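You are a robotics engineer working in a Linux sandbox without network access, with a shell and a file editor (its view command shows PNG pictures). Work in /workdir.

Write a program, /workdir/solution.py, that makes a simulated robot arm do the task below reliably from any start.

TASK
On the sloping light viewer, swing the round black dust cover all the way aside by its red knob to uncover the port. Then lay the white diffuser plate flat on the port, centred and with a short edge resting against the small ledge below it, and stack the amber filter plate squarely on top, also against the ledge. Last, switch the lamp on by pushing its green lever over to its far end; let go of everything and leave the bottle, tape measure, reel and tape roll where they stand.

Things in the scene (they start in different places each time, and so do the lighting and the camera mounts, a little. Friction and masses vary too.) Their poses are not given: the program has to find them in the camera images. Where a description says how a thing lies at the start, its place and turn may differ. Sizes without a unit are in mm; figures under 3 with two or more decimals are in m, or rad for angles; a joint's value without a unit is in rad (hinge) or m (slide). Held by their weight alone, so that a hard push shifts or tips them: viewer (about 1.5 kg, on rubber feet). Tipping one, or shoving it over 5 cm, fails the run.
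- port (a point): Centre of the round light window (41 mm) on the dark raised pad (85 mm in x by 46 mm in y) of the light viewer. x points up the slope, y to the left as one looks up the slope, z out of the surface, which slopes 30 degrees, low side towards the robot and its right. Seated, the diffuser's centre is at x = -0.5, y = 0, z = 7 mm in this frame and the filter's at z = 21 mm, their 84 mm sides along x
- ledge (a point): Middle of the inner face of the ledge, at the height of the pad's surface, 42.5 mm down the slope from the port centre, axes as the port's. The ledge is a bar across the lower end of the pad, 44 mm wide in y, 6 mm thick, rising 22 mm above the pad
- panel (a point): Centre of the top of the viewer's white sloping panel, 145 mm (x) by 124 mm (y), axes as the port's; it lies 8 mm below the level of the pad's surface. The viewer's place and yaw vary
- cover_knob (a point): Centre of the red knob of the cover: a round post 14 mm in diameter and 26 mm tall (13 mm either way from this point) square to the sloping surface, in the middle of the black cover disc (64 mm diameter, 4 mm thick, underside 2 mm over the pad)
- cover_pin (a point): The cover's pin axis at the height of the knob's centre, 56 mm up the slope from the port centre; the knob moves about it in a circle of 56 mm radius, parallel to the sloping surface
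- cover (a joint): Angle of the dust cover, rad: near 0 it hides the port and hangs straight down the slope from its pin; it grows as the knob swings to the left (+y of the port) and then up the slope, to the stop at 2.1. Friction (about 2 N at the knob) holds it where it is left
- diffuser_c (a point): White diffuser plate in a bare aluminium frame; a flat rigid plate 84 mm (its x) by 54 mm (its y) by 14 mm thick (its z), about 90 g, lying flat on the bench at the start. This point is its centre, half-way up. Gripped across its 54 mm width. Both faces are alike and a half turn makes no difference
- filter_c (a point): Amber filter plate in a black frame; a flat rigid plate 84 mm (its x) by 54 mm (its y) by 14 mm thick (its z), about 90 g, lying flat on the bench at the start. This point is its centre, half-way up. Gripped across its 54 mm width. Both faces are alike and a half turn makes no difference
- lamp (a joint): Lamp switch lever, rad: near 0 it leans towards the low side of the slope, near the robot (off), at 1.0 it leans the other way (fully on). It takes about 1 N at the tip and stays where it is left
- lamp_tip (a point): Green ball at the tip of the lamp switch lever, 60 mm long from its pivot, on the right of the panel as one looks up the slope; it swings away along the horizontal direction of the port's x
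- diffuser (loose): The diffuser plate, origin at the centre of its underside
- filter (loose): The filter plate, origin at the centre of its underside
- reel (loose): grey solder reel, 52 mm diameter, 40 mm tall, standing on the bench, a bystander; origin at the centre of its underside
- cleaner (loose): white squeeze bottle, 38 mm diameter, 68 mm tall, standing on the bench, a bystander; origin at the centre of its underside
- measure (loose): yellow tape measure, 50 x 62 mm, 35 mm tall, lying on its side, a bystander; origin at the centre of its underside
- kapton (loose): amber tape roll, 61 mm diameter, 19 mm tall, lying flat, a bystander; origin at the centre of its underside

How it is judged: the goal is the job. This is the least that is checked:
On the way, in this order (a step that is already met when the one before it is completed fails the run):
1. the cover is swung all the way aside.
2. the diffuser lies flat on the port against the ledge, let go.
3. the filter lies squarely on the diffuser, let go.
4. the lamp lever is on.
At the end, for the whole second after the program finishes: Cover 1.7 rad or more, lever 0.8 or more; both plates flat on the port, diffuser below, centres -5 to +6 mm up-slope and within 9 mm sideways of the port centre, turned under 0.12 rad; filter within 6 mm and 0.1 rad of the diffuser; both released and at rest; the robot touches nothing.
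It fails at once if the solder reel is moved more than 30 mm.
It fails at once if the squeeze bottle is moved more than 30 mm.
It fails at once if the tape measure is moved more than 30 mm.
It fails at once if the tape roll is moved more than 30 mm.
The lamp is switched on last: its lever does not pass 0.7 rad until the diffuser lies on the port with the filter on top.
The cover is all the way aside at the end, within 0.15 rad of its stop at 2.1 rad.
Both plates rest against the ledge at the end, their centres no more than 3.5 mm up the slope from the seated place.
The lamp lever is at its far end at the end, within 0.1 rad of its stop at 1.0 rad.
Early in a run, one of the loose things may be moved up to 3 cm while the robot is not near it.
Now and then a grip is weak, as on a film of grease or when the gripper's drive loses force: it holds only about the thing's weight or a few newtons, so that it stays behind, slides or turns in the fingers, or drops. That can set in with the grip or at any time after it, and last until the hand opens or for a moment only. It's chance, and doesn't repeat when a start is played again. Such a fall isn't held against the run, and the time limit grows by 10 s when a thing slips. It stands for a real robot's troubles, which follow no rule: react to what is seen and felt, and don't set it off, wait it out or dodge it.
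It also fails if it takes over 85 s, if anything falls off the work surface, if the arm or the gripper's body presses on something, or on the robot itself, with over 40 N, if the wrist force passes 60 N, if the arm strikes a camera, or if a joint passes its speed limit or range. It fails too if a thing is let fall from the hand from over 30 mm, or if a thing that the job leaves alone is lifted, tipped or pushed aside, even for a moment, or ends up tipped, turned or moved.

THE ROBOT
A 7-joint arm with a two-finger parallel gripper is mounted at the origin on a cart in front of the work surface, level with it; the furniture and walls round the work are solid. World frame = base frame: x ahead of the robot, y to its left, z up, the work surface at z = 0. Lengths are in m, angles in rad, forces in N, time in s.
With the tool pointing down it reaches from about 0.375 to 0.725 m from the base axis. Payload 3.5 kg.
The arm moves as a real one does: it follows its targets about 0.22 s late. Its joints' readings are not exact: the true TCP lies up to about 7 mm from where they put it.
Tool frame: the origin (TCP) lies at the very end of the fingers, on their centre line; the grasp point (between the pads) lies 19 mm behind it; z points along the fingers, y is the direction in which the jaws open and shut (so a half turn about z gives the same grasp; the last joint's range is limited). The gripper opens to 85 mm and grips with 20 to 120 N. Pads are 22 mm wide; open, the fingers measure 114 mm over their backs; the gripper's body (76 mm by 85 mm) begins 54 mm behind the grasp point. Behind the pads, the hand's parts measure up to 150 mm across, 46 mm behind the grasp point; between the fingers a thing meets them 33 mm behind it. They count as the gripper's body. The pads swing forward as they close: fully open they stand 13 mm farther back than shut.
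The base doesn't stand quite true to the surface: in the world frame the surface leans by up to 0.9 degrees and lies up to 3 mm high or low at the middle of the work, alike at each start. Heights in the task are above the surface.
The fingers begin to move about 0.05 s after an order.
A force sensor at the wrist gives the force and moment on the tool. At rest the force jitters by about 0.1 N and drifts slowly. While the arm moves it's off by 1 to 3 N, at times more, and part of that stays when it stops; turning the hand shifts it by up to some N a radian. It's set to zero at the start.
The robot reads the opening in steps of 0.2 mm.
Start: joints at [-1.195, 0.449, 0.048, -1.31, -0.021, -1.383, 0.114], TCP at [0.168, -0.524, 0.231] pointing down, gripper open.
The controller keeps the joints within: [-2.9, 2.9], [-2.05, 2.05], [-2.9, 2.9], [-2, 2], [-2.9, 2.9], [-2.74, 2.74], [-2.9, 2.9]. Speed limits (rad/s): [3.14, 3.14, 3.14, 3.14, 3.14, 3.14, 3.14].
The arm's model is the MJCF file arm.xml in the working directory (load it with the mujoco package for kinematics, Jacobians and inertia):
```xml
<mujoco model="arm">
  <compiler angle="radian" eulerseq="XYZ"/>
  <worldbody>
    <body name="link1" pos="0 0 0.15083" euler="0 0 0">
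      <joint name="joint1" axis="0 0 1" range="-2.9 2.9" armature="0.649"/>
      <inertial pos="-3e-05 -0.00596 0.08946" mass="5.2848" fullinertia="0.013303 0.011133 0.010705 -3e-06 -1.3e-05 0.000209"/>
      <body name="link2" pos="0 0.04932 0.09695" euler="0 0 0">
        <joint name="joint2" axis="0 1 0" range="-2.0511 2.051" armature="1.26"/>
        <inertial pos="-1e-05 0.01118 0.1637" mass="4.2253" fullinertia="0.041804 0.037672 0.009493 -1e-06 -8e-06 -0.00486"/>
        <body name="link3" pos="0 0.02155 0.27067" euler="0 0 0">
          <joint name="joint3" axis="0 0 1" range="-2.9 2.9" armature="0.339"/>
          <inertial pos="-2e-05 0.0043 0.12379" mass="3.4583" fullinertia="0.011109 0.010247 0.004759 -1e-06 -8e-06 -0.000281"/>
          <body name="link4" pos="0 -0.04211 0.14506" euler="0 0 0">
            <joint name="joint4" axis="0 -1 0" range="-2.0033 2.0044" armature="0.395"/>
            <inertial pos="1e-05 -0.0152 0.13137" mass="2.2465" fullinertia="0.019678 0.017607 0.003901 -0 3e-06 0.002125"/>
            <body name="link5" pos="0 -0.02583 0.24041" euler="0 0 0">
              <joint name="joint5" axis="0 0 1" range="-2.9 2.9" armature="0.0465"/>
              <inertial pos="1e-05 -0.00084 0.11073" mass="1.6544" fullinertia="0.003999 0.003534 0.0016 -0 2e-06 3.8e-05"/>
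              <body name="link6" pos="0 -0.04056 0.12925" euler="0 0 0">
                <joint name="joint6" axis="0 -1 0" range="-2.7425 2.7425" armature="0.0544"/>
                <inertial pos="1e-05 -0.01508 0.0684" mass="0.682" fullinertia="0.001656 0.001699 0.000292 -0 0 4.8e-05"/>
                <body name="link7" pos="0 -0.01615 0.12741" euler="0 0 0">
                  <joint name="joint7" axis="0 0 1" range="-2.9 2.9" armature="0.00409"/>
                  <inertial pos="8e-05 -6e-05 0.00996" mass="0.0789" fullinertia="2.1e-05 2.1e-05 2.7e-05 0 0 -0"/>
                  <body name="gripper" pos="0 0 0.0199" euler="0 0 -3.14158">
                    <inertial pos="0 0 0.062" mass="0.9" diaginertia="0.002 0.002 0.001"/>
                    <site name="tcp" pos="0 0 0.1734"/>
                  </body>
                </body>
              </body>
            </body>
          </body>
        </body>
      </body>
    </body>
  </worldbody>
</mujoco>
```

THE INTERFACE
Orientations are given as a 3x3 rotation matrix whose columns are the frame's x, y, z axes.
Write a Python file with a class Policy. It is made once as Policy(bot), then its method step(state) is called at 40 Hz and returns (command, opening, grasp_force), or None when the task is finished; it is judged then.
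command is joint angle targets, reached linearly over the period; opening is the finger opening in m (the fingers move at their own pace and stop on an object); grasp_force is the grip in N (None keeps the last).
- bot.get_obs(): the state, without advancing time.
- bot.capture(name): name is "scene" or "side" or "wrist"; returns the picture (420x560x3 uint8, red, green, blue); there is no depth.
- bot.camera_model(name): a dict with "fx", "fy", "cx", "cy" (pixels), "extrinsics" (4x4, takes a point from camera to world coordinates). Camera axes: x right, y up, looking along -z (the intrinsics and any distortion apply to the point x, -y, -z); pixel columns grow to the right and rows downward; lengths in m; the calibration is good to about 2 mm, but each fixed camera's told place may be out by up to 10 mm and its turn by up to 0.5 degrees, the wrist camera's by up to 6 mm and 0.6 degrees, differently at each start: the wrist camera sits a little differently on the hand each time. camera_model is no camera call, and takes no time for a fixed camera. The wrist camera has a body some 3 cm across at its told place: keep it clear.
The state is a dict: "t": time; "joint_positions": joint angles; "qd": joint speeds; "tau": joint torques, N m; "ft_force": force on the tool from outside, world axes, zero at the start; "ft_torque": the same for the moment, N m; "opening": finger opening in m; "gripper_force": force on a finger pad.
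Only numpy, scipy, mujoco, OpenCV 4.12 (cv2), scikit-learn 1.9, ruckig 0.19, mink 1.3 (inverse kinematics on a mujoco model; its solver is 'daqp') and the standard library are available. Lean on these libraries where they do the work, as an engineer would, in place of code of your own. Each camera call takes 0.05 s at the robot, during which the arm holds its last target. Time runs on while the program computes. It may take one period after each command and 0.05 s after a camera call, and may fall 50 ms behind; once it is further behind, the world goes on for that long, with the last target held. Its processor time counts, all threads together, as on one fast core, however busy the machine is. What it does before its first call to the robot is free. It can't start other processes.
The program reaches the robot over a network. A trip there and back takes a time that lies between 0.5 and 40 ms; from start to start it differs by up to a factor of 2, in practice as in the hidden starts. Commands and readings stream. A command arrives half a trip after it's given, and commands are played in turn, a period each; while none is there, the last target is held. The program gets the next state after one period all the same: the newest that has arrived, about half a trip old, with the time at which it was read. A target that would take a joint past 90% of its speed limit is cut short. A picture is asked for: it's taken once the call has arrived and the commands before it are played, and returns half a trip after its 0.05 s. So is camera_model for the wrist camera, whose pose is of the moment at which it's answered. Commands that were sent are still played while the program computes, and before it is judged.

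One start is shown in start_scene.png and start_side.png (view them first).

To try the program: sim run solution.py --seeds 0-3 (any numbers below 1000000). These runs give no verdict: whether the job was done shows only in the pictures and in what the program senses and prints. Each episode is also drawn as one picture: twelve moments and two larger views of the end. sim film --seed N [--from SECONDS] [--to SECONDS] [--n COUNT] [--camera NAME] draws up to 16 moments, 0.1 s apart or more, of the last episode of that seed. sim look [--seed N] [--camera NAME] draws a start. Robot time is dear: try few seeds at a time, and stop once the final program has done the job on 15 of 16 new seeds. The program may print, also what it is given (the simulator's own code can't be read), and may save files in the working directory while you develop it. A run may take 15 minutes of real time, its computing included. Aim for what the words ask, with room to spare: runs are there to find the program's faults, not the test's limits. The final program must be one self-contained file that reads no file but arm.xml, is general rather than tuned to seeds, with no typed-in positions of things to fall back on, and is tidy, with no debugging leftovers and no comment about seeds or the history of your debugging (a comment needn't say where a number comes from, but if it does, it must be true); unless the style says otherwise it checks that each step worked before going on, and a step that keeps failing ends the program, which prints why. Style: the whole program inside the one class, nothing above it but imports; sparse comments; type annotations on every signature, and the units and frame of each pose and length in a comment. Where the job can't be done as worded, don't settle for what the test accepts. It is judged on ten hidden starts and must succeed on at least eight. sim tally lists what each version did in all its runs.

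View /workdir/start_scene.png

View /workdir/start_side.png

```bash
cd /workdir; ls -la; sim --help; sim run --help; sim look --help; sim film --help; nproc; python -V
```

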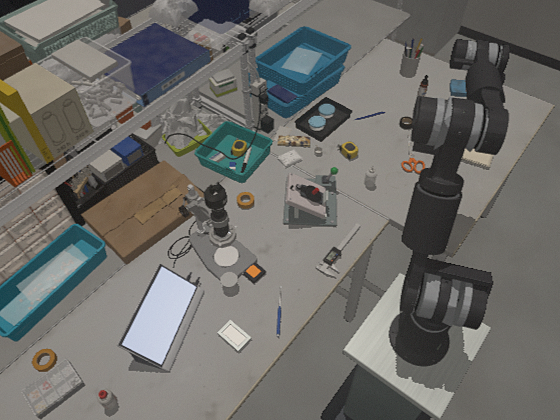

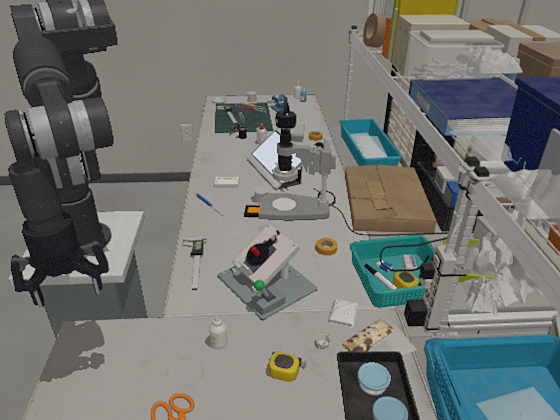

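```text
total 828
drwxr-xr-x  3 agent agent   4096 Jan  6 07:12 .
drwxr-xr-x 23 root  root    4096 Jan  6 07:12 ..
-rw-r--r--  1 agent agent   2422 Jan  1  1970 arm.xml
drwxr-xr-x  2 agent agent   4096 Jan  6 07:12 pics
-rw-r--r--  1 agent agent 412447 Jan  1  1970 start_scene.png
-rw-r--r--  1 agent agent 415048 Jan  1  1970 start_side.png
usage: sim [-h] {run,look,film,tally} ...

positional arguments:
  {run,look,film,tally}

options:
  -h, --help            show this help message and exit
usage: sim run [-h] [--seeds SEEDS] [--film] program

positional arguments:
  program

options:
  -h, --help     show this help message and exit
  --seeds SEEDS
  --film
usage: sim look [-h] [--seed SEED] [--camera CAMERA]

options:
  -h, --help       show this help message and exit
  --seed SEED
  --camera CAMERA
usage: sim film [-h] [--seed SEED] [--from START] [--to STOP] [--n N]
                [--camera CAMERA]

options:
  -h, --help       show this help message and exit
  --seed SEED
  --from START
  --to STOP
  --n N
  --camera CAMERA
4
Python 3.13.15
```

```bash
cd /workdir; sim look --seed 1; sim look --seed 2 --camera scene;  sim look --seed 2 --camera wrist; ls pics; sim tally
python -c "
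import cv2
for n,b in (('scene',(170,130,440,380)),('side',(160,150,400,400))):
    im=cv2.imread(f'start_{n}.png');c=im[b[1]:b[3],b[0]:b[2]];cv2.imwrite(f'/tmp/{n}.png',cv2.resize(c,None,fx=4,fy=4,interpolation=cv2.INTER_CUBIC))"
```

View /tmp/scene.png

View /tmp/side.png

```text
picture: /workdir/pics/look_1.png
picture: /workdir/pics/look_2.png
picture: /workdir/pics/look_3.png
look_1.png
look_2.png
look_3.png
no runs yet
```

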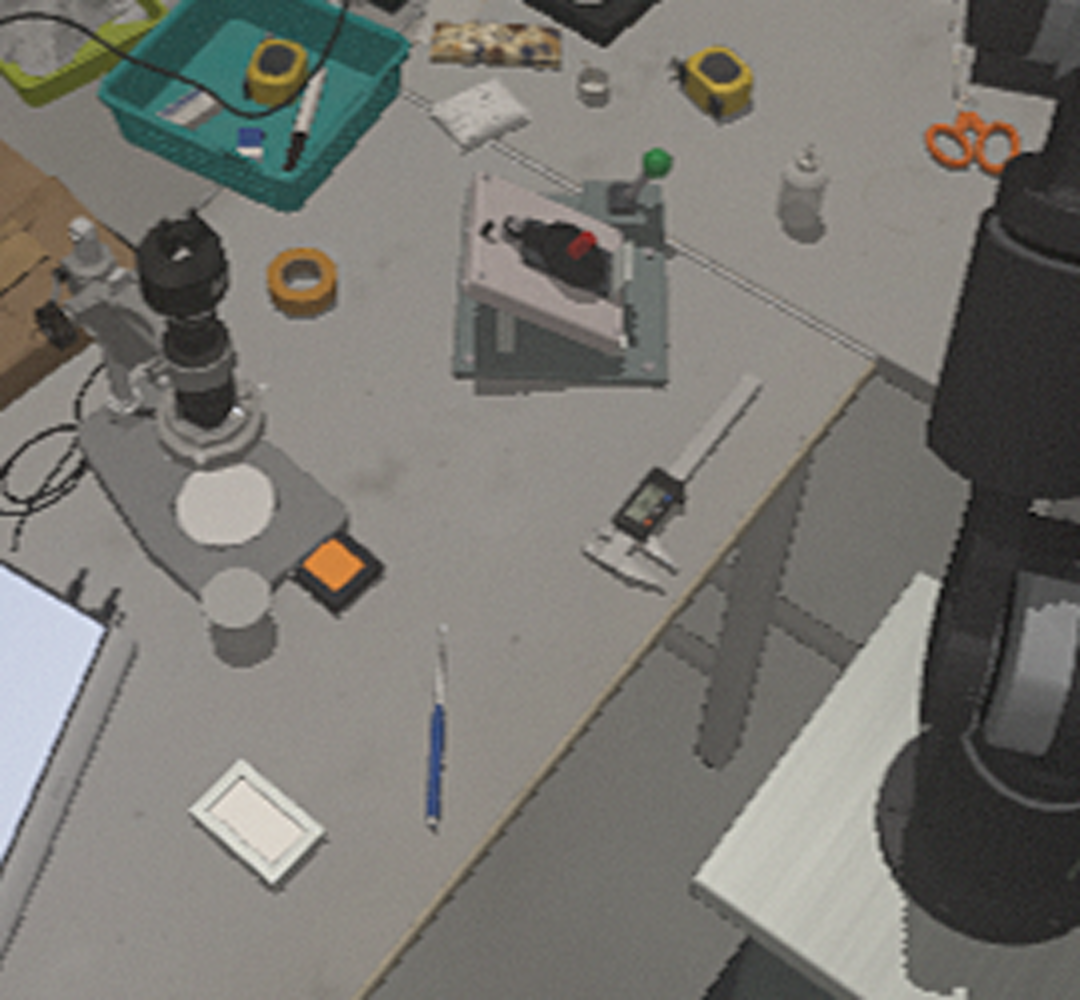

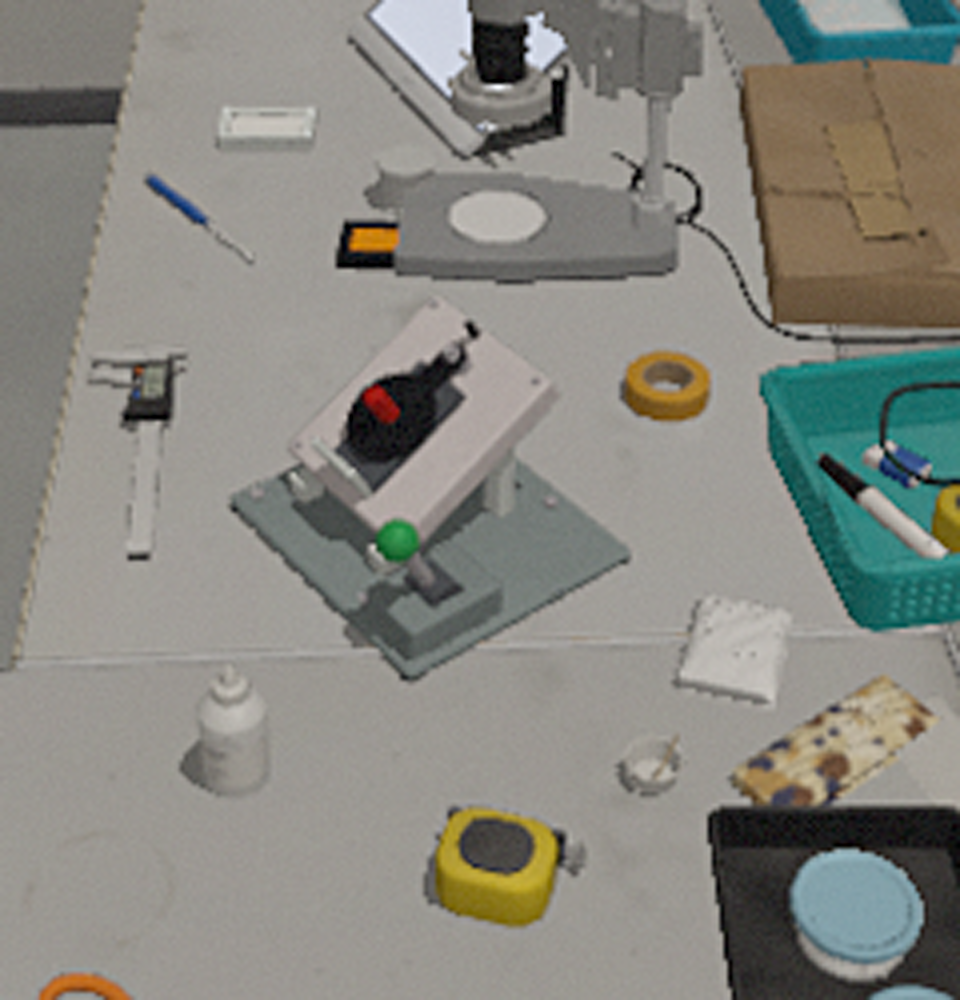

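View /workdir/pics/look_1.png

View /workdir/pics/look_2.png

View /workdir/pics/look_3.png

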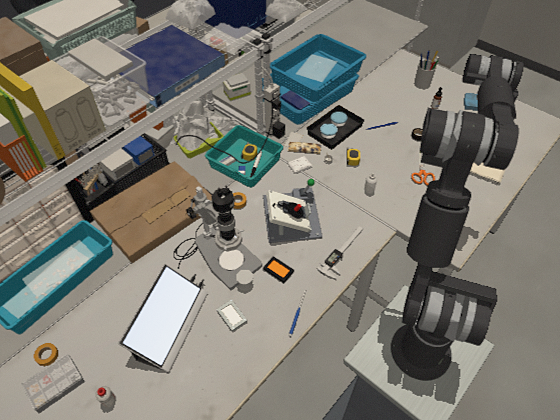

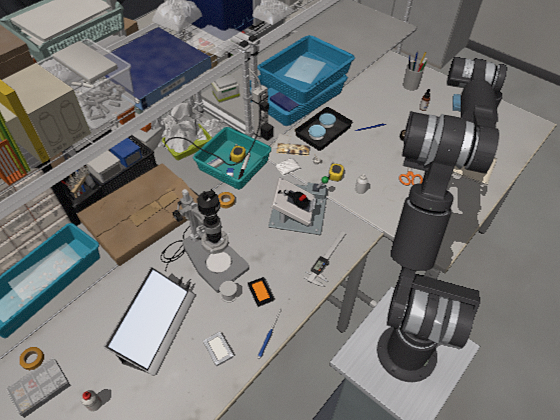

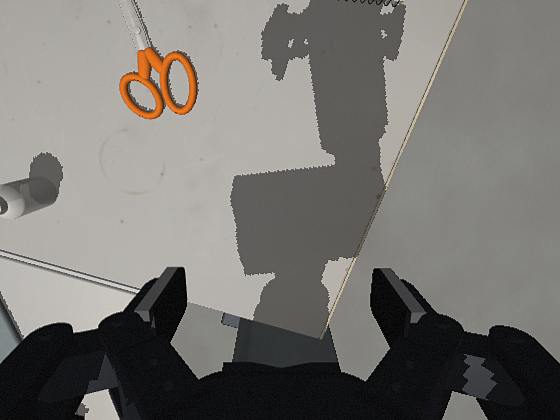

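```bash
cd /workdir; mkdir -p dev data; cat > dev/probe0.py <<'E'
import numpy as np, pickle, time
class Policy:
    def __init__(s,bot):
        s.bot=bot
    def step(s,st):
        d={'st':st}
        for n in ('scene','side','wrist'):
            d[n]=(s.bot.capture(n),s.bot.camera_model(n))
            print(n,d[n][1])
        print(st, s.bot.get_obs()['t'])
        pickle.dump(d,open('data/p0_%d.pkl'%int(time.time()*1000),'wb'))
        return None
E
sim run dev/probe0.py --seeds 0-1; ls data pics
for i in 3 4 5 6 7 8 9 10 11 12 13 14; do sim look --seed $i --camera scene; done
```

```text
seed 0: ran (1.53 s)
  peaks (forces smoothed over 0.04 s; joint_speed as a share of its limit): {'wrist_N': 0.15, 'joint_speed': 0.0}
  printed:
    scene {'fx': 480.1183144578324, 'fy': 480.1183144578324, 'cx': 276.9775588651688, 'cy': 212.36016814835847, 'extrinsics': array([[-0.78254987,  0.47400705, -0.40364964, -0.08310516],
           [-0.62191426, -0.62530157,  0.47140281,  0.63933489],
           [-0.0289545 ,  0.61993167,  0.7841214 ,  1.29652816],
           [ 0.        ,  0.        ,  0.        ,  1.        ]])}
    side {'fx': 474.2429653649517, 'fy': 474.2429653649517, 'cx': 279.16444093655025, 'cy': 211.83625030098574, 'extrinsics': array([[ 0.99550315,  0.05996641, -0.07333153,  0.45704774],
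           [-0.09429496,  0.55332759, -0.82760923, -1.16017786],
           [-0.0090524 ,  0.83080239,  0.55649389,  0.82847167],
           [ 0.        ,  0.        ,  0.        ,  1.        ]])}
    wrist {'fx': 313.4374859784414, 'fy': 313.4374859784414, 'cx': 273.58550108718845, 'cy': 209.64832190884943, 'extrinsics': array([[-0.95159491,  0.2971035 ,  0.07871866,  0.19104943],
           [-0.30731593, -0.91565263, -0.25910843, -0.58787864],
           [-0.00490308, -0.27075776,  0.96263503,  0.37306583],
           [ 0.        ,  0.        ,  0.        ,  1.        ]])}
    {'t': 0.0, 'joint_positions': array([-1.19247905,  0.45128479,  0.05043996, -1.31001351, -0.01761523,
           -1.38328442,  0.11456341]), 'qd': array([ 0.00111724, -0.00116075, -0.00034414,  0.0005606 ,  0.00298002,
            0.00328147,  0.0006212 ]), 'tau': array([-6.26264137e-01, -3.25838160e+01, -2.32869028e+00,  1.77472699e+01,
           -1.23945465e+00, -8.05160264e-01,  1.39114068e-02]), 'ft_force': array([0., 0., 0.]), 'ft_torque': array([-0.00376118, -0.00243287, -0.00565742]), 'gripper_force': 0.0, 'opening': 0.085306} 0.225
seed 1: ran (1.53 s)
  peaks (forces smoothed over 0.04 s; joint_speed as a share of its limit): {'wrist_N': 0.15, 'joint_speed': 0.0}
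  printed:
    scene {'fx': 480.1183144578324, 'fy': 480.1183144578324, 'cx': 276.9775588651688, 'cy': 212.36016814835847, 'extrinsics': array([[-0.74989638,  0.50809197, -0.423672  , -0.0651897 ],
           [-0.66131866, -0.59286206,  0.45953478,  0.65889047],
           [-0.01769312,  0.62478567,  0.78059581,  1.29565646],
           [ 0.        ,  0.        ,  0.        ,  1.        ]])}
    side {'fx': 474.2429653649517, 'fy': 474.2429653649517, 'cx': 279.16444093655025, 'cy': 211.83625030098574, 'extrinsics': array([[ 0.99711223,  0.04215263, -0.06316924,  0.47441625],
           [-0.07589237,  0.58318411, -0.80878714, -1.15565714],
           [ 0.00274679,  0.81124561,  0.58469908,  0.85240506],
           [ 0.        ,  0.        ,  0.        ,  1.        ]])}
    wrist {'fx': 313.4374859784414, 'fy': 313.4374859784414, 'cx': 273.58550108718845, 'cy': 209.64832190884943, 'extrinsics': array([[-0.95159491,  0.2971035 ,  0.07871866,  0.19104325],
           [-0.30731593, -0.91565263, -0.25910843, -0.58787976],
           [-0.00490308, -0.27075776,  0.96263503,  0.37305755],
           [ 0.        ,  0.        ,  0.        ,  1.        ]])}
    {'t': 0.0, 'joint_positions': array([-1.19247709,  0.45128658,  0.05043723, -1.31001545, -0.01761467,
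           -1.38327924,  0.11455954]), 'qd': array([ 0.00146296, -0.00028274,  0.00416648,  0.00260587,  0.00327679,
            0.0014869 ,  0.00129853]), 'tau': array([-6.24663646e-01, -3.25719068e+01, -2.32296510e+00,  1.77614464e+01,
           -1.22884611e+00, -8.00586307e-01,  1.37249412e-02]), 'ft_force': array([0., 0., 0.]), 'ft_torque': array([ 0.0055828 , -0.01277318,  0.00377908]), 'gripper_force': 0.0, 'opening': 0.085306} 0.225
2 run
data:
p0_1799219628510.pkl
p0_1799219629278.pkl

pics:
look_1.png
look_2.png
look_3.png
picture: /workdir/pics/look_4.png
picture: /workdir/pics/look_5.png
picture: /workdir/pics/look_6.png
picture: /workdir/pics/look_7.png
picture: /workdir/pics/look_8.png
picture: /workdir/pics/look_9.png
picture: /workdir/pics/look_10.png
picture: /workdir/pics/look_11.png
picture: /workdir/pics/look_12.png
picture: /workdir/pics/look_13.png
picture: /workdir/pics/look_14.png
picture: /workdir/pics/look_15.png
```

```bash
cd /workdir; python -c "
import cv2,numpy as np
ims=[cv2.resize(cv2.imread(f'pics/look_{i}.png')[140:390,170:410],None,fx=2,fy=2,interpolation=cv2.INTER_CUBIC) for i in range(4,16)]
cv2.imwrite('/tmp/m.png',np.vstack([np.hstack(ims[i*4:i*4+4]) for i in range(3)]))"
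```

View /tmp/m.png

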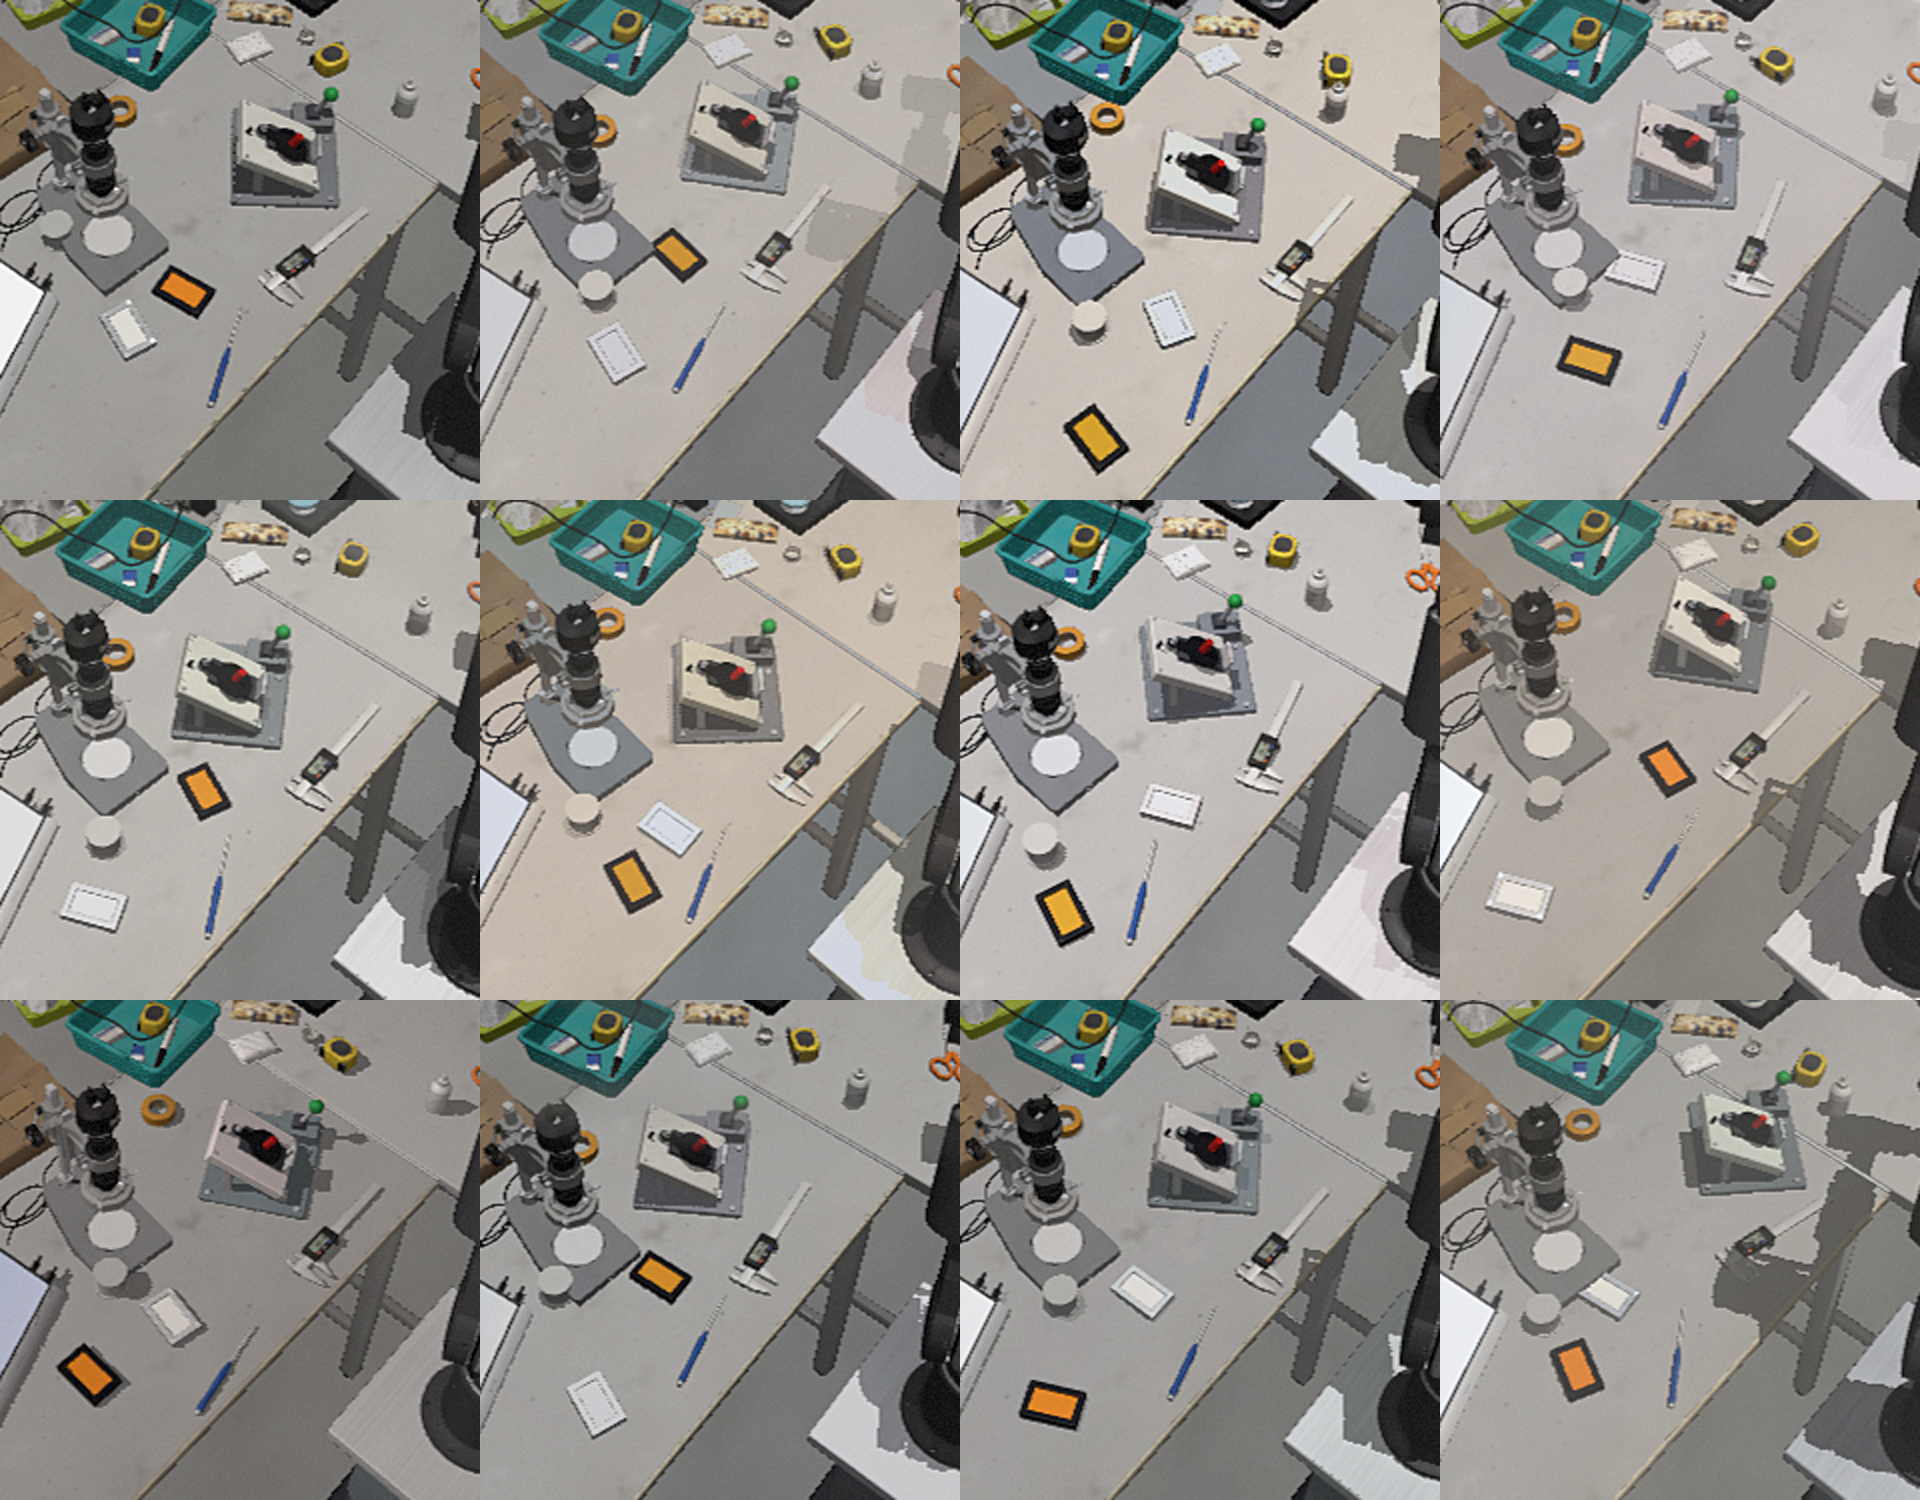

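```bash
cd /workdir; cat > dev/top.py <<'E'
import pickle,glob,cv2,numpy as np,mujoco
np.set_printoptions(precision=4,suppress=True)
def proj(c,P):
    T=np.linalg.inv(c['extrinsics']);p=P@T[:3,:3].T+T[:3,3]
    return np.stack([c['cx']+c['fx']*p[...,0]/-p[...,2],c['cy']+c['fy']*p[...,1]/p[...,2]],-1)
def ray(c,u):
    E=c['extrinsics'];d=E[:3,:3]@np.array([(u[0]-c['cx'])/c['fx'],-(u[1]-c['cy'])/c['fy'],-1]);return E[:3,3],d/np.linalg.norm(d)
def tri(rs):
    A=sum(np.eye(3)-np.outer(d,d) for o,d in rs);b=sum((np.eye(3)-np.outer(d,d))@o for o,d in rs);return np.linalg.solve(A,b)
out=[]
for f in sorted(glob.glob('data/p0*')):
    d=pickle.load(open(f,'rb'));row=[]
    for n in('scene','side'):
        im,c=d[n]
        X,Y=np.meshgrid(np.linspace(1,.2,640),np.linspace(.6,-.6,960),indexing='ij')
        uv=proj(c,np.stack([X,Y,0*X],-1)).astype('f4')
        t=cv2.remap(im,uv[...,0],uv[...,1],cv2.INTER_CUBIC)[...,::-1].copy()
        for x in np.arange(.2,1,.1):cv2.putText(t,'%.1f'%x,(0,int((1-x)*800)),0,.5,(0,0,255));cv2.line(t,(0,int((1-x)*800)),(960,int((1-x)*800)),(0,0,255))
        for y in np.arange(-.5,.6,.1):cv2.putText(t,'%.1f'%y,(int((.6-y)*800),15),0,.5,(0,0,255));cv2.line(t,(int((.6-y)*800),0),(int((.6-y)*800),640),(0,0,255))
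        row.append(t)
    out.append(np.hstack(row))
cv2.imwrite('/tmp/m.png',np.vstack(out))
d=pickle.load(open(sorted(glob.glob('data/p0*'))[0],'rb'))
for nm,a,b in(('knob',(315.3,191),(255,250.7)),('ball',(334,170.5),(259,285)),('scope top',(215,193),(286,115))):
    print(nm,tri([ray(d['scene'][1],a),ray(d['side'][1],b)]))
m=mujoco.MjModel.from_xml_path('arm.xml');D=mujoco.MjData(m);D.qpos[:]=d['st']['joint_positions'];mujoco.mj_forward(m,D)
T=np.eye(4);T[:3,:3]=D.site_xmat[0].reshape(3,3);T[:3,3]=D.site_xpos[0];print(T);print(np.linalg.inv(T)@d['wrist'][1]['extrinsics'])
cv2.imwrite('/tmp/a.png',d['scene'][0][...,::-1])
E
python dev/top.py
```

View /tmp/m.png

```text
knob [ 0.5206 -0.2163  0.0719]
ball [ 0.5289 -0.3362  0.0685]
scope top [0.6198 0.1307 0.2893]
[[ 0.3074 -0.9516  0.0033  0.171 ]
 [-0.9516 -0.3074  0.0042 -0.5227]
 [-0.003  -0.0044 -1.      0.2296]
 [ 0.      0.      0.      1.    ]]
[[-0.0001  0.9634  0.2679  0.0678]
 [ 1.     -0.0001  0.0005  0.0003]
 [ 0.0005  0.2679 -0.9634 -0.1436]
 [ 0.      0.      0.      1.    ]]
```

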